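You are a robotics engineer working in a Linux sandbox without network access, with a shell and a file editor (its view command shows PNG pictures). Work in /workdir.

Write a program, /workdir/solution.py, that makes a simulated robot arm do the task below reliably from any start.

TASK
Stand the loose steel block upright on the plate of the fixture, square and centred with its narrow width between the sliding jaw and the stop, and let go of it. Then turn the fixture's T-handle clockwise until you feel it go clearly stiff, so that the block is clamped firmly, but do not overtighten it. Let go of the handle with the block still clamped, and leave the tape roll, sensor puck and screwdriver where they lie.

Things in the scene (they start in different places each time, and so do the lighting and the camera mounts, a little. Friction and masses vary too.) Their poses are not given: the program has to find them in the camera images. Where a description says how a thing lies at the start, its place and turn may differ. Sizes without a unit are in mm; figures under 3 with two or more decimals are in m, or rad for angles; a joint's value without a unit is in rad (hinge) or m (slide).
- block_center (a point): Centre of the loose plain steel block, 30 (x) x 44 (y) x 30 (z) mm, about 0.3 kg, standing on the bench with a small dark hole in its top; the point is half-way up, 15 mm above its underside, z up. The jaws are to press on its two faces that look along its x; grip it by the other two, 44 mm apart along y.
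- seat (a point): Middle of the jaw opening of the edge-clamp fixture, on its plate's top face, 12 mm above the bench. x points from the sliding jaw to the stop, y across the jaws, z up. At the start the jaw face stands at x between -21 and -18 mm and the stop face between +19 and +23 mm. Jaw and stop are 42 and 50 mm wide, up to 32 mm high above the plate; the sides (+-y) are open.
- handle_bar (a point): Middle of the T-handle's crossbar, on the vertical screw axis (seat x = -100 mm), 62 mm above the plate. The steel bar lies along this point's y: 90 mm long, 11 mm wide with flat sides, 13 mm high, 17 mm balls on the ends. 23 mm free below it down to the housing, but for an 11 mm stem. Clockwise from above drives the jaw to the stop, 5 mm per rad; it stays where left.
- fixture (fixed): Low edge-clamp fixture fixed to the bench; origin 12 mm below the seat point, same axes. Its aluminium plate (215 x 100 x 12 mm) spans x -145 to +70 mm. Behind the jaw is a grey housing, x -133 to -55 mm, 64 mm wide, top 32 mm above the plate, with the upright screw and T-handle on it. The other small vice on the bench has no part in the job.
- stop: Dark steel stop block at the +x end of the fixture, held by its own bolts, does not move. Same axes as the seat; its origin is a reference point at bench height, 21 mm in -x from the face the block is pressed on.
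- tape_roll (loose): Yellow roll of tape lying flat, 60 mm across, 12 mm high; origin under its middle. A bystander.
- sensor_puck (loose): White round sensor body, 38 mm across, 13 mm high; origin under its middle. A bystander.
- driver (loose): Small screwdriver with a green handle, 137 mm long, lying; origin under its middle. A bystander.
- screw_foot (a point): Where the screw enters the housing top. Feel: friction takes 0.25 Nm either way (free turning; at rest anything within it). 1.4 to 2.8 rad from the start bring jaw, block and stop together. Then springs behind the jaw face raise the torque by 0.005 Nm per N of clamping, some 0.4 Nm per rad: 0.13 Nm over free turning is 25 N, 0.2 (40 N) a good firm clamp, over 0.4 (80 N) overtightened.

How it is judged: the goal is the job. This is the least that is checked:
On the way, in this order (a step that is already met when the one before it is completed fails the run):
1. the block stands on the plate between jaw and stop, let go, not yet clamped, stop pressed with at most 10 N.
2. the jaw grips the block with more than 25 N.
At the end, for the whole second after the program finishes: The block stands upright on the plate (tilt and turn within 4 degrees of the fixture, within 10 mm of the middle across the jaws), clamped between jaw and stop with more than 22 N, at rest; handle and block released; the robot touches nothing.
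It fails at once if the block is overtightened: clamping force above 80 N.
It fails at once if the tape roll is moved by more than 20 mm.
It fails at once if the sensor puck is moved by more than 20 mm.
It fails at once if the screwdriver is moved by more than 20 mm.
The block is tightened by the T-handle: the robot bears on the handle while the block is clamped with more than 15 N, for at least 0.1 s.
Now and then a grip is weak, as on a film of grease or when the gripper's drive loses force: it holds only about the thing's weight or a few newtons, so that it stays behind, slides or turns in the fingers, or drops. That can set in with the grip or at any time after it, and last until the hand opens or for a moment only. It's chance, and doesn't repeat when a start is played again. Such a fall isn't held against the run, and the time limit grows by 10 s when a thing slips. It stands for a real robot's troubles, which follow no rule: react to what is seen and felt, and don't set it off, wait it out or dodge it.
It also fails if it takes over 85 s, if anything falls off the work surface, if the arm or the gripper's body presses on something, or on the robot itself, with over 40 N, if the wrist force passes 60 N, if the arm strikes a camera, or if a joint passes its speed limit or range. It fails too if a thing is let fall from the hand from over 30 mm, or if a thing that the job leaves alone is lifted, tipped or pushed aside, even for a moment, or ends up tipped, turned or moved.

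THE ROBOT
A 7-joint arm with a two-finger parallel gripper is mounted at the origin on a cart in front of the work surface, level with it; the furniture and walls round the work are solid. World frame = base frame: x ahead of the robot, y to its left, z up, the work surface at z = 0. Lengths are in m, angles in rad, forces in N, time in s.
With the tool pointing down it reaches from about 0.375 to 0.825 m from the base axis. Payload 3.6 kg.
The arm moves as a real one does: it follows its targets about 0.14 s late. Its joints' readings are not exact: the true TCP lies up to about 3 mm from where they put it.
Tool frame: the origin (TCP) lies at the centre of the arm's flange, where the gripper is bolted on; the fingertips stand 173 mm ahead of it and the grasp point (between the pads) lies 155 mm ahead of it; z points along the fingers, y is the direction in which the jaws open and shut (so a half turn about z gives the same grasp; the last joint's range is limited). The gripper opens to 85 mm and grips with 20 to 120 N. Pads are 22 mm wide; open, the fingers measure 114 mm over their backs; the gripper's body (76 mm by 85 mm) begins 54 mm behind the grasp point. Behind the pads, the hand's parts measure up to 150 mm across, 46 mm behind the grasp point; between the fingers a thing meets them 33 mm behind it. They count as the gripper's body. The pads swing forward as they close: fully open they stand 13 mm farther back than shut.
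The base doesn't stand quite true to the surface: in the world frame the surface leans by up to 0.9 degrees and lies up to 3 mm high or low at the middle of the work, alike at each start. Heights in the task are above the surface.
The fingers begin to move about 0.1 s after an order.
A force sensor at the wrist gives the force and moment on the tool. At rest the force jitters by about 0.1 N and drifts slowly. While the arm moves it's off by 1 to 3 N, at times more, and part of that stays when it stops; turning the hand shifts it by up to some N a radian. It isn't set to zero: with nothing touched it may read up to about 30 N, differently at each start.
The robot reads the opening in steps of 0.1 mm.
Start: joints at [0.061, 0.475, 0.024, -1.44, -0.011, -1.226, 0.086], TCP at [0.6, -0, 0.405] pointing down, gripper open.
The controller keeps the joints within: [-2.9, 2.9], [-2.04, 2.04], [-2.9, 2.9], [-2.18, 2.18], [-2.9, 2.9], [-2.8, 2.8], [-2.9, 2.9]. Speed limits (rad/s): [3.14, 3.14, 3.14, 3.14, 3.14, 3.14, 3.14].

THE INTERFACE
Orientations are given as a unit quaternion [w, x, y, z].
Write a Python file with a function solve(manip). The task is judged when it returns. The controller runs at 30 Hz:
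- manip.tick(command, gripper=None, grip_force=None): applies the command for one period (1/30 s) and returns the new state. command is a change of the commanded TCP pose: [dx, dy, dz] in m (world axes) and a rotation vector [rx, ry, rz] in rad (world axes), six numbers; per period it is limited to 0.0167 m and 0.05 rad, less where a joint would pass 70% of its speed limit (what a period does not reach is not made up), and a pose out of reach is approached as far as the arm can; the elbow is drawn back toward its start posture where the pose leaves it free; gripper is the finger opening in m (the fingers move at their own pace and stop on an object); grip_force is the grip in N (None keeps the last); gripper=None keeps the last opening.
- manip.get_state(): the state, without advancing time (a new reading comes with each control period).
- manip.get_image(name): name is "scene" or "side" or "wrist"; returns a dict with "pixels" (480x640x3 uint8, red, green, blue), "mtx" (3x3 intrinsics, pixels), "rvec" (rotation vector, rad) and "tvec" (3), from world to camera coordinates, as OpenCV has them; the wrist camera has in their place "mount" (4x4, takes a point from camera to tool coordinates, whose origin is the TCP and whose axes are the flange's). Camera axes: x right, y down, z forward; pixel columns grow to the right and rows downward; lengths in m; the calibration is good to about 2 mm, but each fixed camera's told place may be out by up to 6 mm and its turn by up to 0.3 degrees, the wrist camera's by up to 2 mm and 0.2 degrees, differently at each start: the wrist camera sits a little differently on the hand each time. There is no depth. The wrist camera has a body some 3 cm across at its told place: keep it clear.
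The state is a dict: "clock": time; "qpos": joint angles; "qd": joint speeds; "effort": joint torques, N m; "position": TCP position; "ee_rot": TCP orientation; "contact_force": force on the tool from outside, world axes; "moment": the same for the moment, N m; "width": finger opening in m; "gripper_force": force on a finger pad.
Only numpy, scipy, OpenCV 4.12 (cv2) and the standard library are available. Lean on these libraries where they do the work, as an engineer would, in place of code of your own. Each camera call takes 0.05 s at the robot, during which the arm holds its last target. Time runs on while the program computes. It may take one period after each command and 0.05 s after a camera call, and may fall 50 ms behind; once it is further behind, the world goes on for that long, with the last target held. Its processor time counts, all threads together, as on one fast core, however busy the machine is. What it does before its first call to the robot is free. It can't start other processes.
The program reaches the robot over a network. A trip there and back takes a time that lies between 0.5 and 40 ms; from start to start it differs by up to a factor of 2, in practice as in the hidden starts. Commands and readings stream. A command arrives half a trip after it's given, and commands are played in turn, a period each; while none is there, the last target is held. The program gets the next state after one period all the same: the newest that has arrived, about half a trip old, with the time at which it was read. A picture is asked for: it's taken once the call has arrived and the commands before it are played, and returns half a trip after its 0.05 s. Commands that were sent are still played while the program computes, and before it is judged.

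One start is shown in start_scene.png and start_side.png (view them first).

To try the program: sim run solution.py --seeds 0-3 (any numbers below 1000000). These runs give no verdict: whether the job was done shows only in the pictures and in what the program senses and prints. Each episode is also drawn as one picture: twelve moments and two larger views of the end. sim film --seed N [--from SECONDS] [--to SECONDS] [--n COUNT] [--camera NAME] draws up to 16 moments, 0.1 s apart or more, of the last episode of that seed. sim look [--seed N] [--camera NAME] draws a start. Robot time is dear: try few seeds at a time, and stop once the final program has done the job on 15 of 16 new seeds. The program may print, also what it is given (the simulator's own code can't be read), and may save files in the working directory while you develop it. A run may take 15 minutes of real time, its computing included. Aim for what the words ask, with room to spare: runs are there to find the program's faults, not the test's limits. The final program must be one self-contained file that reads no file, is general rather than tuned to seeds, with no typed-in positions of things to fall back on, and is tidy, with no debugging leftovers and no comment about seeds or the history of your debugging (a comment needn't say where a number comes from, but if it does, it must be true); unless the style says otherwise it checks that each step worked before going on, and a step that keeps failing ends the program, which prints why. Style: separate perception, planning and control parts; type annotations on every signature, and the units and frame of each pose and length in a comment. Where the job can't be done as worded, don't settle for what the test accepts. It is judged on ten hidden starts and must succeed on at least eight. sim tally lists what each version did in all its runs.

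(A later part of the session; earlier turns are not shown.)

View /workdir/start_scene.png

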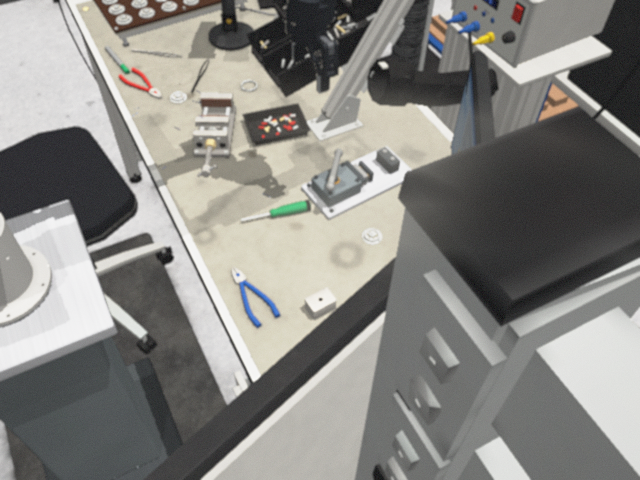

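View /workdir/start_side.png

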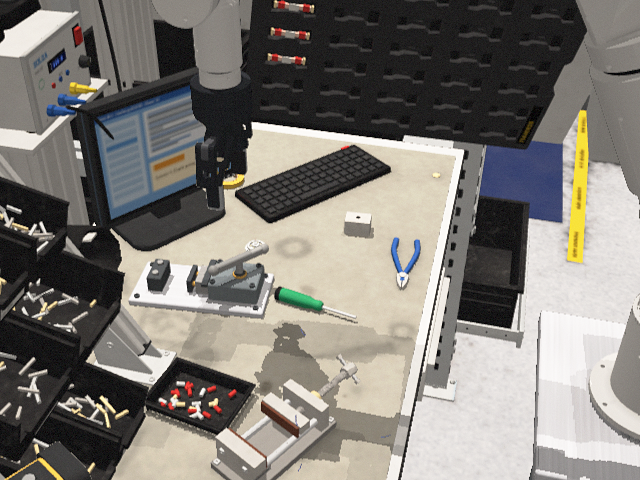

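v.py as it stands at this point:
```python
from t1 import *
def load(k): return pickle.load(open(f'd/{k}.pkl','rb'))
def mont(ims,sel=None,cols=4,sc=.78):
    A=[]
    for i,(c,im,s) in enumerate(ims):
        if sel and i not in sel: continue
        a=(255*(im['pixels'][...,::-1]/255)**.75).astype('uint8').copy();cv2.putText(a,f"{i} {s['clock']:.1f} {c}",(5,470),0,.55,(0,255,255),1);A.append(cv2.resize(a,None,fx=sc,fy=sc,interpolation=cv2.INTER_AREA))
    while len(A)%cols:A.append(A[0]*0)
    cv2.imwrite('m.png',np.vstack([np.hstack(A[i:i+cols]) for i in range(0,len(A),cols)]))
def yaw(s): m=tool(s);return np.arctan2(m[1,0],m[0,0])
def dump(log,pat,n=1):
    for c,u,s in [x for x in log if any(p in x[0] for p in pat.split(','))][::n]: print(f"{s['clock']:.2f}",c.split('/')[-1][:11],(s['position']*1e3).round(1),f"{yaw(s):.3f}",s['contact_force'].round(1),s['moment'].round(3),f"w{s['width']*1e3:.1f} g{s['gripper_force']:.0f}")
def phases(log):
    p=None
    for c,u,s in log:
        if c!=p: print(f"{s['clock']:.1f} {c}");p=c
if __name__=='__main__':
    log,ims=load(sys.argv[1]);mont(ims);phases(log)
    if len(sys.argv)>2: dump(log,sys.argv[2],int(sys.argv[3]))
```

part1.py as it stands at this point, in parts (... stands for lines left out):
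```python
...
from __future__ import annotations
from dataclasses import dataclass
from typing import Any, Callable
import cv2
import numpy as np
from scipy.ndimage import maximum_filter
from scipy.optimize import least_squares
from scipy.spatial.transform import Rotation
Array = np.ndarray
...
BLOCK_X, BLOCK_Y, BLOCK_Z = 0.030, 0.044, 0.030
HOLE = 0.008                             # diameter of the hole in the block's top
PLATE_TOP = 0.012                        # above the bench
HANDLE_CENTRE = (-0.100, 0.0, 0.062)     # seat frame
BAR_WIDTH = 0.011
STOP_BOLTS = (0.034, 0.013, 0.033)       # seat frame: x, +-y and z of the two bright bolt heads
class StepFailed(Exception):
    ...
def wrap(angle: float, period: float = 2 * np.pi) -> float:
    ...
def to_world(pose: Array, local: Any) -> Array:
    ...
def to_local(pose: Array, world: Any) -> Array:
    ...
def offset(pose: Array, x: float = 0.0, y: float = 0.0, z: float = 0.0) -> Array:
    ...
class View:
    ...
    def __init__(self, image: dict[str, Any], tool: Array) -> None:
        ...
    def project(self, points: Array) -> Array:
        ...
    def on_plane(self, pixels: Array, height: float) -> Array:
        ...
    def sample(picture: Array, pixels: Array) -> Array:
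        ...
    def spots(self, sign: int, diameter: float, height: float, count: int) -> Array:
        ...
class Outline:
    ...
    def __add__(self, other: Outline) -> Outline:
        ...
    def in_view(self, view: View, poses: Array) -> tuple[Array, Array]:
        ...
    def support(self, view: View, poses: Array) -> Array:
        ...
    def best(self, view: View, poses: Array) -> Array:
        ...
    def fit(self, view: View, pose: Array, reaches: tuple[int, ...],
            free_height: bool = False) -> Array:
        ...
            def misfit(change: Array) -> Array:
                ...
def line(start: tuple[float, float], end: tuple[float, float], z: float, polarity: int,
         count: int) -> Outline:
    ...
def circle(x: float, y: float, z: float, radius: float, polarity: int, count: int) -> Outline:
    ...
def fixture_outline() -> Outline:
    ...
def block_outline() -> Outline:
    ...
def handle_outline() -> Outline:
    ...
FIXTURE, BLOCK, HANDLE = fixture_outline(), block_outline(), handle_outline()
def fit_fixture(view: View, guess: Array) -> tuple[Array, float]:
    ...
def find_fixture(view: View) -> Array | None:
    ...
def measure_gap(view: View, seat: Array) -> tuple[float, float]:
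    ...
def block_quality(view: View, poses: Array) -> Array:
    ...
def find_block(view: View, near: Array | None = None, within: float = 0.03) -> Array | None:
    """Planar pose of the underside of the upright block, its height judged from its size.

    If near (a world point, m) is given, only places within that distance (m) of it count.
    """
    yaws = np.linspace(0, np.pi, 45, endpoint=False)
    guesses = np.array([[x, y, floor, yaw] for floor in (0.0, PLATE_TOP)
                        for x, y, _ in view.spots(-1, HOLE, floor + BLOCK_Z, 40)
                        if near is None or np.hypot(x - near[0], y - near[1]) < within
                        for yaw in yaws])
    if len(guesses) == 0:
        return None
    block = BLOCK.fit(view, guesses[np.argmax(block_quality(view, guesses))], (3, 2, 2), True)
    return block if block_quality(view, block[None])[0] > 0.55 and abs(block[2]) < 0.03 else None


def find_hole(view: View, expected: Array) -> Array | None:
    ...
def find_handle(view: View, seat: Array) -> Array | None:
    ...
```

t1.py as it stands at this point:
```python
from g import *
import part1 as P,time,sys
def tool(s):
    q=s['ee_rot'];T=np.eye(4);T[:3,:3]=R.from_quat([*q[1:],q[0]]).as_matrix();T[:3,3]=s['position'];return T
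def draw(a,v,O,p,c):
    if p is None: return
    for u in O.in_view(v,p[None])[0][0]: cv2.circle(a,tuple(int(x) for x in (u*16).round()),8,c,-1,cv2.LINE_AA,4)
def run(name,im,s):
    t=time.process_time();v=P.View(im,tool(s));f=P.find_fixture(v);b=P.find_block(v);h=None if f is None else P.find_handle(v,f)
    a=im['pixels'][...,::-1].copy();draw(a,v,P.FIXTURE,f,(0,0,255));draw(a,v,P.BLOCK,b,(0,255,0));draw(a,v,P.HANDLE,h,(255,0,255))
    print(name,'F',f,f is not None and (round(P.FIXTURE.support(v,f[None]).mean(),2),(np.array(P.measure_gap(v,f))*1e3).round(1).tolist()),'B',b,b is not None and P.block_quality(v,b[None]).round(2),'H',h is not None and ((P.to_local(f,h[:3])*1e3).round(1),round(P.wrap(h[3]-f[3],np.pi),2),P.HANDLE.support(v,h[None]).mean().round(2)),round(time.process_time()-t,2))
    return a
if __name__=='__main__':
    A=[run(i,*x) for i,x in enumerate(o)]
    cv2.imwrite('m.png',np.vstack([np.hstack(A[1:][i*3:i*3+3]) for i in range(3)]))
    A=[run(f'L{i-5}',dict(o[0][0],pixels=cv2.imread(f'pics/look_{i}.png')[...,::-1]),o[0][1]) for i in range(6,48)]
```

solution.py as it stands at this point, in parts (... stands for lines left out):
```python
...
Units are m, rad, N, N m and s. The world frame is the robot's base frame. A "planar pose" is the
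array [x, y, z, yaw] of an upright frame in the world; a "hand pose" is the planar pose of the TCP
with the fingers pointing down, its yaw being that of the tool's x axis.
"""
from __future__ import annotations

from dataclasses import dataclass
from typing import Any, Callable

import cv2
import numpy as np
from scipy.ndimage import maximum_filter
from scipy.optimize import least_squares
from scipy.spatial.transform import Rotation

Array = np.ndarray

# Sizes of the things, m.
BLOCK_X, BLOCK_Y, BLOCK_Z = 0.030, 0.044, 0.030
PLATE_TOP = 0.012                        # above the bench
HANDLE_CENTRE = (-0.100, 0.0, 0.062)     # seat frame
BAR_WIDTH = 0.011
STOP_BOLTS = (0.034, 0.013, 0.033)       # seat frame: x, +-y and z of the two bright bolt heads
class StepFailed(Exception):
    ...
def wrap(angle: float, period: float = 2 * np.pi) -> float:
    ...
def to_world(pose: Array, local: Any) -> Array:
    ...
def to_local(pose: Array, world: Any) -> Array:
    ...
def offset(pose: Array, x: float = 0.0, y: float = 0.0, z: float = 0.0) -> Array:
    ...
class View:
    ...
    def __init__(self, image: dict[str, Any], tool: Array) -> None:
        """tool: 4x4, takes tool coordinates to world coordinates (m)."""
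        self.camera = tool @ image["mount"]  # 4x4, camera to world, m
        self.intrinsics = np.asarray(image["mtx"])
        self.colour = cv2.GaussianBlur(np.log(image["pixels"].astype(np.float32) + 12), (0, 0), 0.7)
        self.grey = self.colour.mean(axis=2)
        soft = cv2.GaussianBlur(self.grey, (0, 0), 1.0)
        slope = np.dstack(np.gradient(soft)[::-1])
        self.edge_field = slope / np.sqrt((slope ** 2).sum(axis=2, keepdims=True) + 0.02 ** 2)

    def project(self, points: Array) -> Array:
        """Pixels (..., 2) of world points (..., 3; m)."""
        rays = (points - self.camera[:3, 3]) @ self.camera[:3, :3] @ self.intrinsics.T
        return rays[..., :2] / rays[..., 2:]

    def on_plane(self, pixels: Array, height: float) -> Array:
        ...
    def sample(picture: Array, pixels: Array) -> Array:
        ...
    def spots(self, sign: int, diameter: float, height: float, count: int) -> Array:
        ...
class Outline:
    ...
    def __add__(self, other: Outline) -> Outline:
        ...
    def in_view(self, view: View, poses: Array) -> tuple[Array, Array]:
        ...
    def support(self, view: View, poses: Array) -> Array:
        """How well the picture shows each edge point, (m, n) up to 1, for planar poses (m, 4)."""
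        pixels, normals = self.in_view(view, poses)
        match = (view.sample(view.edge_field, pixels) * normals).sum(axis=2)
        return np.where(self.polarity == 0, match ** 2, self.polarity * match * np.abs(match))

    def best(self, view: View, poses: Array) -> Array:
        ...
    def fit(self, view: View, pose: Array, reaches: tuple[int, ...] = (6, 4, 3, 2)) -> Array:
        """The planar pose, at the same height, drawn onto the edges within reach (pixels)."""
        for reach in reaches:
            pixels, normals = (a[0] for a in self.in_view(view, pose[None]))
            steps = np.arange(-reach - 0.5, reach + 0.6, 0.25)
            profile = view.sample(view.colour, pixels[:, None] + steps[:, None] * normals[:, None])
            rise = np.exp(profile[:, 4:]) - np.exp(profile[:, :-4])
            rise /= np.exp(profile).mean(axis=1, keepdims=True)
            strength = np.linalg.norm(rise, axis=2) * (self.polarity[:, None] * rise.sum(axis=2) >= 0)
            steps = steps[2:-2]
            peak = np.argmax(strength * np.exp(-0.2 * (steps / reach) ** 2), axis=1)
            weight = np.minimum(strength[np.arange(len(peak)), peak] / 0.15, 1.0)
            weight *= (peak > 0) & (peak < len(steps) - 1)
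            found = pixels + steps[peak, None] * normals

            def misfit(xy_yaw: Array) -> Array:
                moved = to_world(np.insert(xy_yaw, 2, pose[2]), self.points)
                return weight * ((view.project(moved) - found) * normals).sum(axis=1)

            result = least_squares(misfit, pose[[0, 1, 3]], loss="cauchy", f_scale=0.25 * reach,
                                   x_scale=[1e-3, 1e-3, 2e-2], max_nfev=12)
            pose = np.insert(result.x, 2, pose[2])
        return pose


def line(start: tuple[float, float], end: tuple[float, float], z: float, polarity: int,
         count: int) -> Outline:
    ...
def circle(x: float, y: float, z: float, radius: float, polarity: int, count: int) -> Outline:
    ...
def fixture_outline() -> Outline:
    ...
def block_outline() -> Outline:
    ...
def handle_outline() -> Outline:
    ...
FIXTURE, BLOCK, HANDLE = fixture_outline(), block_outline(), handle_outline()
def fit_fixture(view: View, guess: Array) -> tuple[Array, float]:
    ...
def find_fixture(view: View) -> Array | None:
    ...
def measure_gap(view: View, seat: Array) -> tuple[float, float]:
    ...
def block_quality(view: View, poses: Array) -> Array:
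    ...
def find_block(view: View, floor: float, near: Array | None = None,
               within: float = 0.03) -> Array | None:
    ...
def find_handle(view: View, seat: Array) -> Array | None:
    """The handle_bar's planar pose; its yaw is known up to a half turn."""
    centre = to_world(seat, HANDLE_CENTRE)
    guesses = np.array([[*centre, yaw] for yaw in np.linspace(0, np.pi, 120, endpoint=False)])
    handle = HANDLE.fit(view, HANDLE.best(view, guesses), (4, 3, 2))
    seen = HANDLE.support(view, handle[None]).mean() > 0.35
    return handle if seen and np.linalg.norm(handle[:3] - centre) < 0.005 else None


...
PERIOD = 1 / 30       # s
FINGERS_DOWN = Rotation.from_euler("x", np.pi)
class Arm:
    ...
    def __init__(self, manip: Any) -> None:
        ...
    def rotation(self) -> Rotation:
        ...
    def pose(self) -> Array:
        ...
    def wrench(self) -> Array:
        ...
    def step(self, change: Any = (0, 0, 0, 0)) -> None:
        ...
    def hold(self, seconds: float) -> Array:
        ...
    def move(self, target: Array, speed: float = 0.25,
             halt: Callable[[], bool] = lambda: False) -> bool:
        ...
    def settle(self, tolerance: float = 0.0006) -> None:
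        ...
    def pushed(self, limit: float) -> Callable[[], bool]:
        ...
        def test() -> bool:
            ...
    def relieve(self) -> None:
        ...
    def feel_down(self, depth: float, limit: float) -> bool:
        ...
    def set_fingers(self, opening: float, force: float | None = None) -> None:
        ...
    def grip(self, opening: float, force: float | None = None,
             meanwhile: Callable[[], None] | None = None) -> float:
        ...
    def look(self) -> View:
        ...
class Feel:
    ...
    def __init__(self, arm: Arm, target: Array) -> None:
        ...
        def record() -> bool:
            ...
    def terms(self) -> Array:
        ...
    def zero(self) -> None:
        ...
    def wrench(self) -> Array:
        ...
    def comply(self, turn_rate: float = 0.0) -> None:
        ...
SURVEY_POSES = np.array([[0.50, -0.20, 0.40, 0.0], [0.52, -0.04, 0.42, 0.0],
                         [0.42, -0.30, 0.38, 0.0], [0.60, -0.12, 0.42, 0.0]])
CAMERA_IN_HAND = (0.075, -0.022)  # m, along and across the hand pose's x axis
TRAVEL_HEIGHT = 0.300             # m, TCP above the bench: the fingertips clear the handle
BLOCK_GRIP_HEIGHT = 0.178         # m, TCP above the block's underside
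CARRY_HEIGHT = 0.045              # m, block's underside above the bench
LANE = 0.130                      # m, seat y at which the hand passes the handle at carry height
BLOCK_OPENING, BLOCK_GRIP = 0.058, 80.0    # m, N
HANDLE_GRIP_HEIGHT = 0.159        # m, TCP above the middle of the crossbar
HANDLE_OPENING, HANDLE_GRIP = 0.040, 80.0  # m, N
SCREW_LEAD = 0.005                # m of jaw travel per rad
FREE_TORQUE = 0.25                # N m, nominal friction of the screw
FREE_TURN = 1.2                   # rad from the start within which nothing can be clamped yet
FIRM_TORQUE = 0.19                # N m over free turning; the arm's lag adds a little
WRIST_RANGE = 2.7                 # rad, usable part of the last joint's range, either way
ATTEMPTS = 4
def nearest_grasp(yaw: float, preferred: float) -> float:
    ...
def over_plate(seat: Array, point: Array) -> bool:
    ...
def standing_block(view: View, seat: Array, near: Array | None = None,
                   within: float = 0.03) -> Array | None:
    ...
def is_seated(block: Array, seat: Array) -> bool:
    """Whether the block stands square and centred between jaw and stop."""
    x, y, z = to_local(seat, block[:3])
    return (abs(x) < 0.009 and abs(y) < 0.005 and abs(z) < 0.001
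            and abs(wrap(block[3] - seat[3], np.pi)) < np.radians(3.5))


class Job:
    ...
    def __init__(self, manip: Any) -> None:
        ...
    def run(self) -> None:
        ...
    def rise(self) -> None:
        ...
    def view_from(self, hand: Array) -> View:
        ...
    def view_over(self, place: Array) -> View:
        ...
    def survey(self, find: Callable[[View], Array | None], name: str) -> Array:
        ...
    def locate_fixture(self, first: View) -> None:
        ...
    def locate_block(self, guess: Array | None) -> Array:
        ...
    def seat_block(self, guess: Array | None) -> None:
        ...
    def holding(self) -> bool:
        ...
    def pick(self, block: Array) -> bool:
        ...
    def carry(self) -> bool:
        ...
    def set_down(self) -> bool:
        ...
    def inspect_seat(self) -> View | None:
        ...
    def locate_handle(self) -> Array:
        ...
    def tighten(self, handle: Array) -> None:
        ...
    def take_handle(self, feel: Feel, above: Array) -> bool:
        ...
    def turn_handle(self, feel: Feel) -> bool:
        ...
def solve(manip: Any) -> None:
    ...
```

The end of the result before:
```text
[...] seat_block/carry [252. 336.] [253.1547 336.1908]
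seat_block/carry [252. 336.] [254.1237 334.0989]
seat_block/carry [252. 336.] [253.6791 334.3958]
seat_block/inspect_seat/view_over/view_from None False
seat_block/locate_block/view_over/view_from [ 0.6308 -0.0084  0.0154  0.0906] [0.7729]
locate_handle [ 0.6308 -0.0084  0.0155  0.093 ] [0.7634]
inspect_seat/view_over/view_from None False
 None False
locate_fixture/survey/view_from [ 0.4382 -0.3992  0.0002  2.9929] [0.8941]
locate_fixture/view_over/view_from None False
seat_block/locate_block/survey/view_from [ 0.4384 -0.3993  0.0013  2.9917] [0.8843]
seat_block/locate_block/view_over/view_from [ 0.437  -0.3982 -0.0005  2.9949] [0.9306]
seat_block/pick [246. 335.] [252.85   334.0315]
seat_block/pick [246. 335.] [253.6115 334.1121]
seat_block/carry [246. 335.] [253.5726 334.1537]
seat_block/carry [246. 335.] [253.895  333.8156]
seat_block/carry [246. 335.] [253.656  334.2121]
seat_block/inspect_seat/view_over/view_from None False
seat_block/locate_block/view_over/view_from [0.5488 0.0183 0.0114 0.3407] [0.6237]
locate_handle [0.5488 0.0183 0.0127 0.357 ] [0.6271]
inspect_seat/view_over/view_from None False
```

```bash
cd /workdir; cat part1.py part2.py > solution.py; cat solution.py wrap.py > dev.py; sim run dev.py --seeds 2-5 | tee last.txt
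cat > t3.py <<'E'
from v import *
import solution as S
A=[]
for k in sys.argv[1:]:
  log,ims=load(k);seat=None
  for c,im,s in ims:
    v=S.View(im,tool(s))
    if seat is None: seat=S.find_fixture(v);continue
    if c.startswith('locate_fixture/view_over'): seat,q=S.fit_fixture(v,seat);print(k,'seat',seat,round(q,2),np.array(S.measure_gap(v,seat))*1e3)
    if 'locate_handle/' in c:
        h=S.find_handle(v,seat);print('   handle',h is not None and ((S.to_local(seat,h[:3])*1e3).round(1),round(float(S.wrap(h[3]-seat[3],np.pi)),2),float(S.HANDLE.support(v,h[None]).mean().round(2))))
    if 'block_in_seat' in c or (k in('038fa68b','0119aa80') and c=='locate_handle'):
        f,q=S.fit_fixture(v,seat);b=S.find_block(v,f)
        a=im['pixels'][...,::-1].copy();u=v.project(seat[:3]+[0,0,.02]).astype(int);a=cv2.resize(a,None,fx=3,fy=3,interpolation=cv2.INTER_CUBIC)
        if b is not None:
            print('  ',c[:24],round(q,2),(S.to_local(f,b[:3])*1e3).round(1),round(np.degrees(S.wrap(b[3]-f[3],np.pi)),1),S.BLOCK.support(v,b[None]).reshape(5,-1).mean(1).round(2))
            for p in S.BLOCK.in_view(v,b[None])[0][0]: cv2.circle(a,tuple(int(x) for x in p*3+1.5),1,(0,0,255),-1)
        else: print('   none')
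        A.append(a[u[1]*3-180:u[1]*3+180,u[0]*3-180:u[0]*3+180])
while len(A)%5:A.append(A[0]*0)
cv2.imwrite('m.png',np.vstack([np.hstack(A[i:i+5]) for i in range(0,len(A),5)]))
E
python3 t3.py 038fa68b 0119aa80 $(awk '/log /{print $2}' last.txt)
```

View /workdir/m.png

```text
seed 2: ran (35.85 s, 0.57 s of it while the program computed)
  peaks (forces smoothed over 0.04 s; joint_speed as a share of its limit): {'wrist_N': 12.87, 'joint_speed': 0.39}
  printed:
    stiff after 2.45 rad: 0.19 N m over the free 0.26
    done: the block is clamped
    log 0041cf03
seed 3: ran (25.18 s, 1.12 s of it while the program computed)
  peaks (forces smoothed over 0.04 s; joint_speed as a share of its limit): {'wrist_N': 13.36, 'joint_speed': 0.15}
  printed:
    the block is not in the seat; looking for it again
    stopped: the block was not recognised from close by
    log 035b7d1d
seed 4: ran (33.97 s, 0.62 s of it while the program computed)
  peaks (forces smoothed over 0.04 s; joint_speed as a share of its limit): {'wrist_N': 13.97, 'joint_speed': 0.4}
  printed:
    stiff after 2.39 rad: 0.19 N m over the free 0.27
    done: the block is clamped
    log 08395246
seed 5: ran (44.58 s, 0.81 s of it while the program computed)
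  peaks (forces smoothed over 0.04 s; joint_speed as a share of its limit): {'wrist_N': 14.58, 'joint_speed': 0.39}
  printed:
    the block is not in the seat; looking for it again
    the block is not in the seat; looking for it again
    stiff after 3.00 rad: 0.19 N m over the free 0.26
    done: the block is clamped
    log 01b540ad
seed 2 drawn, picture: /workdir/pics/film_8_2.png
seed 3 drawn, picture: /workdir/pics/film_8_3.png
seed 4 drawn, picture: /workdir/pics/film_8_4.png
seed 5 drawn, picture: /workdir/pics/film_8_5.png
4 run
038fa68b seat [ 0.6298 -0.0081  0.012   0.0976] 0.78 [-19.6  23. ]
   locate_handle 0.8 [ 0.6 -0.5  3.5] -0.3 [0.84 0.67 0.68 0.89 0.99]
0119aa80 seat [0.5495 0.0152 0.012  0.3303] 0.6 [-20.6  21. ]
   locate_handle 0.63 [0.2 2.8 0.7] 1.5 [0.79 0.9  0.35 0.5  0.99]
0041cf03 seat [ 0.6942 -0.0254  0.012   0.2157] 0.73 [-20.8  20.4]
   seat_block/block_in_seat 0.76 [-1.3  1.6 -2.5] 1.0 [0.88 0.53 0.75 0.94 0.99]
   handle (array([-99. ,   1.1,  62. ]), -0.25, 0.63)
   block_in_seat/view_over/ 0.75 [ 4.7  1.6 -4.1] -0.0 [1.   0.42 0.92 0.97 0.99]
035b7d1d seat [ 0.6453 -0.0796  0.012   0.0685] 0.76 [-19.6  20.6]
   none
08395246 seat [ 0.581  -0.0281  0.012  -0.0608] 0.67 [-19.6  21. ]
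   seat_block/block_in_seat 0.65 [0.8 2.5 5.2] -0.1 [0.69 0.56 0.56 0.71 0.99]
   handle (array([-99.6,   0.3,  62. ]), -0.56, 0.67)
   block_in_seat/view_over/ 0.6 [ 6.   3.  -1.5] 1.0 [0.95 0.35 0.98 0.39 0.99]
01b540ad seat [ 0.6135 -0.0017  0.012   0.2872] 0.59 [-19.6  23.8]
   none
   handle (array([-100.2,    0.9,   62. ]), -0.41, 0.64)
   block_in_seat/view_over/ 0.63 [ 8.6  1.2 -3.9] 0.4 [0.99 0.58 0.94 0.38 0.99]
```

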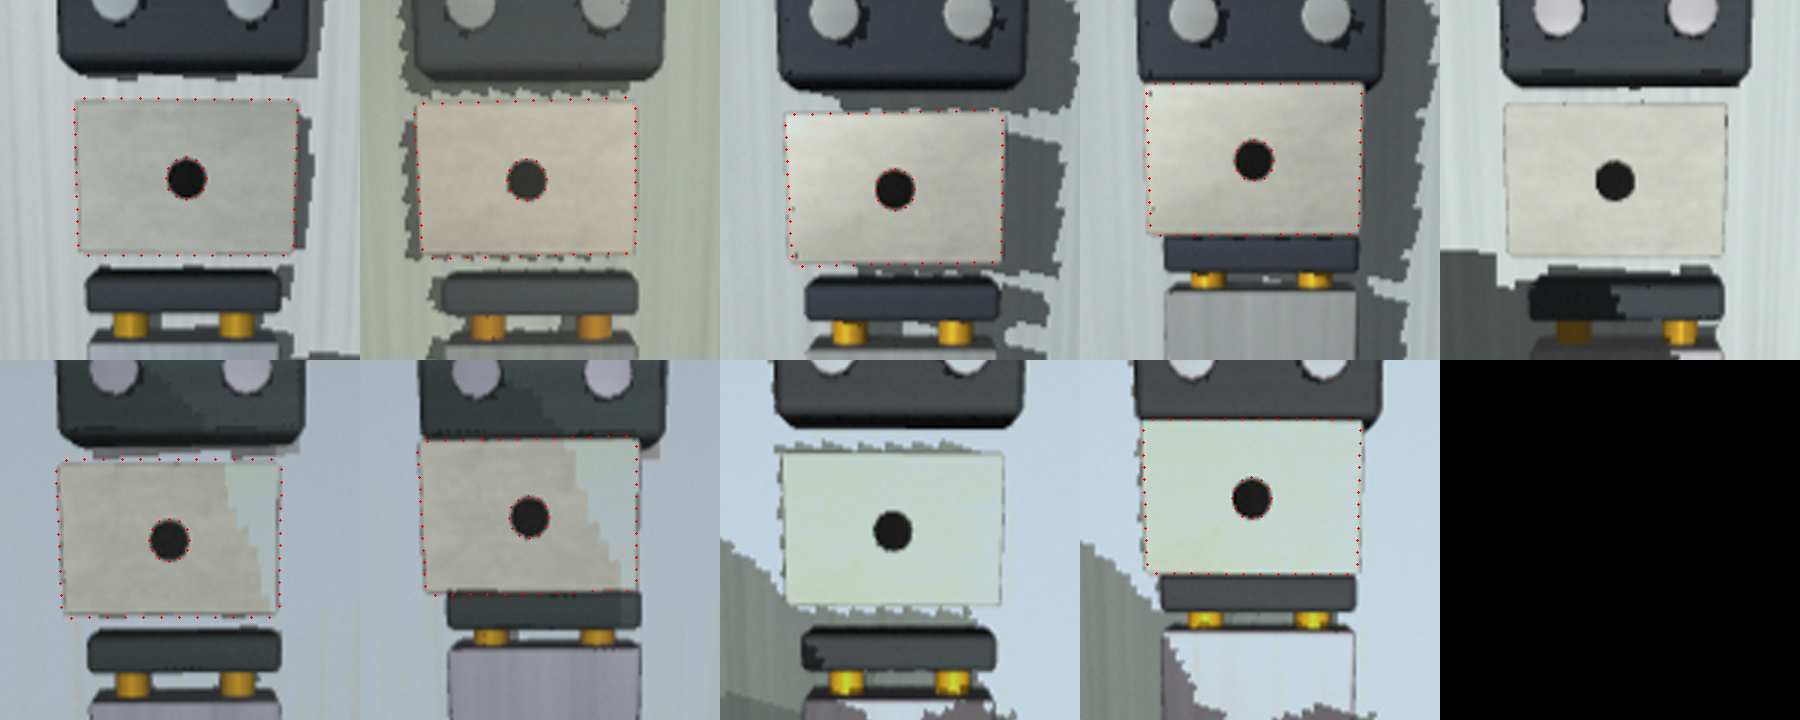

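```bash
cd /workdir; cat > ed.py <<'E'
def sub(s,a,b):
    assert s.count(a)==1,a
    return s.replace(a,b)
def between(s,a,b,new):
    i=s.index(a);j=s.index(b,i);return s[:i]+new+s[j:]
E
python3 - <<'E'
from ed import *
s=open('part1.py').read()
s=between(s,"        self.colour =","    def project",'''        self.colour = cv2.GaussianBlur(np.log(image["pixels"].astype(np.float32) + 12), (0, 0), 0.6)
        self.grey = cv2.transform(self.colour, np.full((1, 3), 1 / 3))

    @cached_property
    def step_field(self) -> Array:
        """Per pixel, the direction in which it gets brighter; of length near 1 on a clear edge."""
        soft = cv2.GaussianBlur(self.grey, (0, 0), 1.0)
        du, dv = (cv2.Sobel(soft, -1, *axis, scale=1 / 8) for axis in ((1, 0), (0, 1)))
        return np.dstack([du, dv]) / np.sqrt(du * du + dv * dv + 0.02 ** 2)[..., None]

    @cached_property
    def line_field(self) -> Array:
        """Per pixel, cosine and sine of twice the normal's angle, for steps and thin lines alike."""
        du, dv = (cv2.Sobel(self.colour, -1, *axis, scale=1 / 8) for axis in ((1, 0), (0, 1)))
        uu, vv, uv = (cv2.GaussianBlur(cv2.transform(product, np.full((1, 3), 1 / 3)), (0, 0), 0.9)
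                      for product in (du * du, dv * dv, du * dv))
        return np.dstack([uu - vv, 2 * uv]) / (uu + vv + 0.01 ** 2)[..., None]

''')
s=sub(s,"from typing","from functools import cached_property\nfrom typing")
s=between(s,"        match = (view.sample","    def best",'''        u, v = normals[..., 0], normals[..., 1]
        steps, lines = view.sample(view.step_field, pixels), view.sample(view.line_field, pixels)
        brighter = steps[..., 0] * u + steps[..., 1] * v
        aligned = lines[..., 0] * (u * u - v * v) + lines[..., 1] * 2 * u * v
        return np.where(self.polarity == 0, aligned, self.polarity * brighter * np.abs(brighter))

''')
s=sub(s,'''            steps = steps[2:-2]
''','''            strength = gaussian_filter1d(strength, 3.0)  # joins the two flanks of a thin line
            steps = steps[2:-2]
''')
s=sub(s,"/ 0.15, 1.0)","/ 0.10, 1.0)")
s=sub(s,"import maximum_filter","import gaussian_filter1d, maximum_filter")
s=sub(s,"[0] > 0.55 and","[0] > 0.45 and")
s=sub(s,"mean() > 0.35","mean() > 0.3")
open('part1.py','w').write(s)
s=open('part2.py').read()
s=sub(s,"abs(x) < 0.009 and abs(y) < 0.005 and abs(z) < 0.001","abs(x) < 0.011 and abs(y) < 0.005 and abs(z) < 0.001")
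open('part2.py','w').write(s)
E
cat part1.py part2.py > solution.py;python3 t3.py 038fa68b 0119aa80 $(awk '/log /{print $2}' last.txt);  python3 t1.py | sed 's/np.float64//g;s/array//g'
cat > t4.py <<'E'
# best false-positive block score, true block excluded
from v import *
import solution as S,glob
def chk(im,s):
    v=S.View(im,tool(s));b=S.find_block(v)
    g=np.array([[x,y,f,w] for f in (0,.012) for x,y,_ in v.spots(-1,.008,f+.03,40) for w in np.linspace(0,np.pi,45,endpoint=False) if b is None or np.hypot(x-b[0],y-b[1])>.02])
    p=S.BLOCK.fit(v,g[np.argmax(S.block_quality(v,g))],(3,2,2),True)
    return (0 if b is None else round(float(S.block_quality(v,b[None])[0]),2),round(float(S.block_quality(v,p[None])[0]),2))
print([chk(dict(o[0][0],pixels=cv2.imread(f'pics/look_{i}.png')[...,::-1]),o[0][1]) for i in range(6,48)])
for f in glob.glob('d/0*.pkl'):
    print([chk(im,s) for c,im,s in pickle.load(open(f,'rb'))[1] if 'pick' not in c and 'carry' not in c])
E
python3 t4.py
```

View /workdir/pics/film_8_5.png

```text
038fa68b seat [ 0.6299 -0.008   0.012   0.0976] 0.82 [-19.6  22.4]
   locate_handle 0.83 [ 0.6 -0.4  3.9] -0.3 [0.94 0.9  0.92 0.86 0.99]
0119aa80 seat [0.5489 0.0153 0.012  0.3318] 0.6 [-20.   21.4]
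   locate_handle 0.63 [ 0.2  2.5 -0.4] 1.3 [0.73 0.94 0.5  0.88 0.99]
0041cf03 seat [ 0.6941 -0.0255  0.012   0.2157] 0.77 [-20.6  20.4]
   seat_block/block_in_seat 0.79 [-1.2  1.6 -3.2] 1.0 [0.88 0.72 0.86 0.93 0.99]
   handle (array([-98.9,   1. ,  62. ]), -0.25, 0.65)
   block_in_seat/view_over/ 0.76 [ 4.8  1.7 -3.5] -0.0 [1.   0.67 0.87 0.96 0.99]
035b7d1d seat [ 0.6454 -0.0796  0.012   0.0693] 0.78 [-20.   20.4]
   seat_block/block_in_seat 0.74 [0.  2.2 6.3] -0.2 [0.84 0.82 0.82 0.82 0.99]
08395246 seat [ 0.5813 -0.0279  0.012  -0.059 ] 0.64 [-19.8  20.6]
   seat_block/block_in_seat 0.66 [0.2 2.4 4.1] 0.1 [0.9  0.89 0.81 0.87 0.99]
   handle (array([-99.8,   0.4,  62. ]), -0.56, 0.66)
   block_in_seat/view_over/ 0.58 [ 6.1  2.6 -0.8] 1.2 [0.92 0.8  0.96 0.85 0.99]
01b540ad seat [ 0.6133 -0.0009  0.012   0.2793] 0.56 [-19.8  23.8]
   seat_block/block_in_seat 0.65 [0.8 1.  4.1] 1.2 [0.9  0.6  0.31 0.82 0.99]
   handle (array([-100.3,    0.3,   62. ]), -0.42, 0.54)
   block_in_seat/view_over/ 0.6 [ 8.6  1.1 -4. ] 0.2 [1.   0.78 0.89 0.77 0.99]
0 F [ 0.6302 -0.0082  0.012   0.0978] ((0.89), [-20.0, 21.2]) B [ 0.6079 -0.1868 -0.0008  2.2646] [0.93] H (([-100.2,    0.2,   62. ]), (-0.59), (0.61)) 0.45
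1 F [ 0.6288 -0.0076  0.012   0.095 ] ((0.81), [-19.0, 23.0]) B [ 0.6069 -0.1857 -0.0006  2.2672] [0.89] H (([-100.2,   -1.1,   62. ]), (-0.58), (0.58)) 0.35
2 F [ 0.63   -0.0076  0.012   0.098 ] ((0.81), [-20.0, 22.6]) B [ 0.6081 -0.186  -0.0001  2.265 ] [0.96] H (([-98.7,   0.6,  62. ]), (-0.58), (0.37)) 0.48
3 F None False B [ 0.608  -0.1859  0.0004  2.2642] [0.96] H False 0.44
4 F [ 0.6302 -0.0087  0.012   0.0979] ((0.61), [-20.8, 18.0]) B [ 0.608  -0.187   0.0001  2.2632] [0.96] H False 0.62
5 F [ 0.6296 -0.0086  0.012   0.0965] ((0.81), [-19.8, 23.2]) B [ 0.6076 -0.1865  0.0002  2.2641] [0.97] H (([-98.3,  -0.5,  62. ]), (-0.58), (0.35)) 0.51
6 F None False B [ 0.6065 -0.1862  0.0009  2.2635] [0.96] H False 0.46
7 F [ 0.6298 -0.0097  0.012   0.0975] ((0.85), [-13.6, 24.4]) B None False H (([-98.6,   0.7,  62. ]), (-0.58), (0.46)) 0.47
8 F [ 0.6299 -0.0084  0.012   0.0958] ((0.66), [-18.8, 23.2]) B [ 0.6076 -0.1863  0.      2.2646] [0.96] H (([-100.9,    0.2,   62. ]), (-0.56), (0.6)) 0.45
9 F [ 0.6316 -0.0078  0.012   0.098 ] ((0.71), [-15.4, 25.0]) B None False H (([-100.4,   -0. ,   62. ]), (-0.58), (0.52)) 0.37
L1 F None False B None False H False 0.44
L2 F [ 0.6944 -0.0251  0.012   0.2163] ((0.81), [-20.4, 20.4]) B [ 0.5238 -0.27   -0.      0.8262] [0.84] H (([-100.7,    0.2,   62. ]), (-0.28), (0.59)) 0.39
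L3 F [ 0.6458 -0.0792  0.012   0.07  ] ((0.72), [-21.0, 19.2]) B [ 0.5444 -0.2849  0.002   3.0715] [0.91] H (([-99.2,   0.7,  62. ]), (-0.24), (0.51)) 0.41
L4 F [ 0.5815 -0.0289  0.012  -0.0572] ((0.77), [-20.4, 15.2]) B [ 0.5256 -0.1982 -0.0014  2.9058] [0.88] H (([-99.4,   0.9,  62. ]), (-0.54), (0.62)) 0.42
L5 F [ 0.6146 -0.0017  0.012   0.2808] ((0.71), [-20.8, 21.2]) B [ 0.521  -0.1495 -0.0007  2.9078] [0.89] H (([-100.5,    1.4,   62. ]), (-0.49), (0.53)) 0.44
L6 F [ 0.6153 -0.0694  0.012   0.073 ] ((0.86), [-20.0, 18.0]) B [ 0.5006 -0.2774  0.0015  1.2961] [0.89] H (([-99. ,   0.2,  62. ]), (-0.76), (0.43)) 0.43
L7 F [ 0.5951 -0.0228  0.012   0.1747] ((0.7), [-20.4, 16.2]) B [ 0.5693 -0.2027  0.0006  2.8098] [0.92] H (([-101.6,   -1.4,   62. ]), (-0.21), (0.42)) 0.41
L8 F [ 0.6403 -0.0876  0.012  -0.0146] ((0.85), [-21.2, 18.4]) B [ 0.45   -0.3482  0.0026  1.7311] [0.89] H (([-100.4,   -0.7,   62. ]), (-0.4), (0.62)) 0.41
L9 F [ 0.6348 -0.1261  0.012   0.1615] ((0.84), [-19.6, 18.6]) B [ 0.4576 -0.3508  0.0008  1.4601] [0.89] H (([-99.9,  -1. ,  62. ]), (-0.68), (0.63)) 0.39
L10 F [ 0.6184 -0.0237  0.012  -0.0269] ((0.78), [-20.0, 17.0]) B [ 0.4618 -0.2362 -0.0031  0.7276] [0.88] H (([-98.6,   0.8,  62. ]), (-0.49), (0.49)) 0.41
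L11 F [ 0.6918 -0.0465  0.012   0.2325] ((0.84), [-19.4, 23.0]) B [ 0.4637 -0.2305  0.001   1.2771] [0.84] H (([-99. ,   0.6,  62. ]), (-0.49), (0.58)) 0.4
L12 F [ 0.561  -0.068   0.012   0.3038] ((0.73), [-21.8, 27.8]) B [ 0.4689 -0.2364  0.0011  0.1859] [0.89] H False 0.43
L13 F [ 0.5243 -0.0246  0.012   0.0203] ((0.77), [-19.4, 14.2]) B None False H (([-99.8,   0.1,  62. ]), (-0.1), (0.44)) 0.43
L14 F [ 0.5903 -0.0856  0.012   0.2951] ((0.66), [-13.2, 14.2]) B [ 0.4693 -0.3716 -0.0006  2.7765] [0.6] H False 0.36
L15 F [ 0.5769 -0.0765  0.012  -0.0746] ((0.75), [-20.2, 14.2]) B [ 0.4585 -0.3275  0.0032  2.803 ] [0.88] H (([-99.8,   1.7,  62. ]), (-0.52), (0.31)) 0.4
L16 F [ 0.678  -0.0051  0.012   0.0888] ((0.83), [-19.0, 21.8]) B [ 0.5231 -0.2627  0.0033  3.029 ] [0.9] H (([-99. ,   0.4,  62. ]), (-0.63), (0.58)) 0.4
L17 F [ 0.6587 -0.0058  0.012  -0.0064] ((0.89), [-21.4, 22.8]) B [ 0.4863 -0.1697 -0.0001  1.9377] [0.9] H (([-99.3,   2.2,  62. ]), (-0.4), (0.48)) 0.39
L18 F [ 0.6308 -0.0427  0.012  -0.0594] ((0.79), [-19.4, 19.8]) B [ 0.4822 -0.2672  0.0033  3.0825] [0.9] H (([-99.5,   1.1,  62. ]), (-0.77), (0.51)) 0.35
L19 F [ 0.6637 -0.0068  0.012  -0.0715] ((0.85), [-20.0, 22.4]) B [ 0.5128 -0.1735 -0.0022  0.9848] [0.9] H (([-98.9,   0.5,  62. ]), (-0.38), (0.54)) 0.39
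L20 F [ 0.5932 -0.0075  0.012   0.0379] ((0.76), [-19.4, 14.6]) B None False H (([-102.1,   -0.7,   62. ]), (-0.74), (0.64)) 0.43
L21 F [ 0.6379 -0.0641  0.012   0.3059] ((0.79), [-18.8, 17.8]) B [ 0.5996 -0.1999  0.0012  2.9935] [0.93] H (([-99.6,  -0.3,  62. ]), (-0.67), (0.62)) 0.4
L22 F [ 0.6583 -0.0207  0.012   0.1404] ((0.84), [-19.0, 21.8]) B [ 0.6163 -0.1882 -0.0022  1.1881] [0.91] H (([-99.8,  -1.3,  62. ]), (-0.68), (0.53)) 0.45
L23 F [ 0.5909 -0.0334  0.012   0.1404] ((0.8), [-23.4, 16.6]) B [ 0.567  -0.223   0.0037  0.1547] [0.91] H (([-102.9,    0.3,   62. ]), (-0.22), (0.36)) 0.41
L24 F [ 0.6942 -0.0866  0.012   0.1325] ((0.77), [-19.2, 21.8]) B [ 0.522  -0.2134 -0.0013  2.1239] [0.88] H (([-101.2,    1.2,   62. ]), (-0.53), (0.62)) 0.41
L25 F [ 0.592  -0.0116  0.012   0.0712] ((0.87), [-23.2, 14.2]) B [ 0.5824 -0.1985  0.0017  2.9465] [0.91] H (([-102.8,   -2. ,   62. ]), (-0.17), (0.52)) 0.43
L26 F [ 0.6482 -0.1238  0.012   0.0115] ((0.75), [-19.8, 20.0]) B [ 0.4927 -0.2771  0.0018  0.341 ] [0.9] H (([-100.3,    0.4,   62. ]), (-0.54), (0.62)) 0.41
L27 F [ 0.6827 -0.0772  0.012   0.3049] ((0.8), [-18.0, 19.2]) B None False H (([-99.3,  -0.9,  62. ]), (-0.79), (0.61)) 0.46
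L28 F [ 0.6855 -0.0875  0.012  -0.0831] ((0.85), [-21.2, 21.0]) B [ 0.4819 -0.1414 -0.003   1.3226] [0.86] H (([-99.4,  -0.1,  62. ]), (-0.23), (0.58)) 0.4
L29 F [ 0.658  -0.1428  0.012   0.027 ] ((0.77), [-21.6, 19.4]) B [ 0.5175 -0.2683 -0.001   1.1342] [0.89] H (([-99.9,   0.7,  62. ]), (-0.27), (0.64)) 0.4
L30 F [ 0.5368 -0.063   0.012   0.0527] ((0.63), [-20.0, 14.2]) B [ 0.501  -0.2938 -0.0014  3.0274] [0.88] H (([-100.1,   -0.2,   62. ]), (-0.67), (0.4)) 0.41
L31 F [ 0.6764 -0.0195  0.012   0.114 ] ((0.81), [-19.0, 19.8]) B [ 0.5107 -0.2261 -0.0008  1.111 ] [0.9] H (([-101.9,   -0.3,   62. ]), (-0.59), (0.6)) 0.4
L32 F [ 0.701  -0.0724  0.012  -0.0676] ((0.8), [-19.4, 21.2]) B [ 0.4895 -0.3049  0.0027  0.4679] [0.86] H (([-99.7,   1.1,  62. ]), (-0.29), (0.59)) 0.37
L33 F [ 0.6399 -0.026   0.012   0.014 ] ((0.82), [-20.8, 21.8]) B [ 0.5047 -0.3386 -0.0023  1.2135] [0.88] H (([-98.7,   1. ,  62. ]), (-0.35), (0.51)) 0.45
L34 F [0.573  0.0072 0.012  0.1966] ((0.83), [-21.8, 16.6]) B [ 0.5545 -0.2626  0.0025  0.4891] [0.91] H (([-101.6,    2.6,   62. ]), (-0.5), (0.63)) 0.39
L35 F [ 0.6135 -0.0349  0.012  -0.079 ] ((0.76), [-21.8, 17.4]) B [ 0.5674 -0.2218 -0.0012  0.5241] [0.91] H (([-99.5,   1.1,  62. ]), (-0.4), (0.56)) 0.4
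L36 F [ 0.583  -0.119   0.012   0.0925] ((0.66), [-21.6, 14.2]) B [ 0.4743 -0.2682 -0.0026  1.0241] [0.89] H (([-100.4,   -3.1,   62. ]), (-0.32), (0.43)) 0.41
L37 F [ 0.6079 -0.1335  0.012   0.2191] ((0.79), [-21.8, 15.2]) B [ 0.4453 -0.3503 -0.0021  0.9388] [0.88] H (([-99.2,   0.7,  62. ]), (-0.38), (0.61)) 0.34
L38 F [ 0.5961 -0.1155  0.012   0.1683] ((0.74), [-22.0, 15.2]) B [ 0.5046 -0.2465  0.0021  0.5328] [0.89] H (([-101.8,   -0.9,   62. ]), (-0.24), (0.51)) 0.32
L39 F [ 0.6878 -0.0952  0.012   0.0436] ((0.78), [-19.2, 23.2]) B [ 0.4859 -0.1939 -0.0024  0.8799] [0.9] H (([-98.7,  -0.4,  62. ]), (-0.56), (0.53)) 0.32
L40 F [ 0.6767 -0.0895  0.012   0.1235] ((0.75), [-20.0, 20.4]) B None False H (([-98.2,   0.8,  62. ]), (-0.43), (0.59)) 0.37
L41 F [ 0.6056 -0.0527  0.012   0.2761] ((0.83), [-19.8, 16.6]) B [ 0.4675 -0.2281  0.0032  0.0719] [0.88] H False 0.45
L42 F [ 0.5976 -0.071   0.012   0.2189] ((0.77), [-22.4, 14.8]) B [ 0.5665 -0.2054  0.0013  0.1687] [0.93] H (([-96.3,  -1.1,  62. ]), (-1.24), (0.3)) 0.38
[(0, 0.2), (0.84, 0.27), (0.91, 0.27), (0.88, 0.29), (0.89, 0.31), (0.89, 0.4), (0.92, 0.25), (0.89, 0.23), (0.89, 0.3), (0.88, 0.27), (0.84, 0.18), (0.89, 0.26), (0, 0.36), (0.6, 0.21), (0.88, 0.16), (0.9, 0.19), (0.9, 0.18), (0.9, 0.2), (0.9, 0.22), (0, 0.21), (0.93, 0.21), (0.91, 0.27), (0.91, 0.24), (0.88, 0.19), (0.91, 0.15), (0.9, 0.26), (0, 0.27), (0.86, 0.24), (0.89, 0.22), (0.88, 0.16), (0.9, 0.35), (0.86, 0.25), (0.88, 0.27), (0.91, 0.27), (0.91, 0.28), (0.89, 0.24), (0.88, 0.24), (0.89, 0.23), (0.9, 0.27), (0, 0.18), (0.88, 0.4), (0.93, 0.24)]
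[(0.91, 0.27), (0.92, 0.27), (0.89, 0.18), (0.82, 0.16), (0.81, 0.25), (0.76, 0.16), (0.85, 0.15), (0.76, 0.12), (0.85, 0.18)]
[(0.88, 0.29), (0.88, 0.2), (0.93, 0.15), (0.86, 0.18), (0, 0.26), (0.87, 0.22)]
[(0.89, 0.21), (0.93, 0.22), (0.94, 0.3), (0.93, 0.2), (0.65, 0.25), (0.71, 0.22), (0, 0.29), (0.85, 0.25)]
[(0.93, 0.2), (0.96, 0.22), (0.94, 0.09), (0.47, 0.26), (0.9, 0.2), (0.9, 0.23), (0, 0.27)]
[(0.84, 0.28), (0.85, 0.17), (0.96, 0.25), (0.84, 0.17), (0, 0.21), (0.87, 0.17)]
[(0, 0.2), (0.91, 0.08), (0, 0.13), (0.9, 0.19), (0.95, 0.2), (0.47, 0.17), (0.77, 0.27), (0.75, 0.28), (0.48, 0.21)]
```

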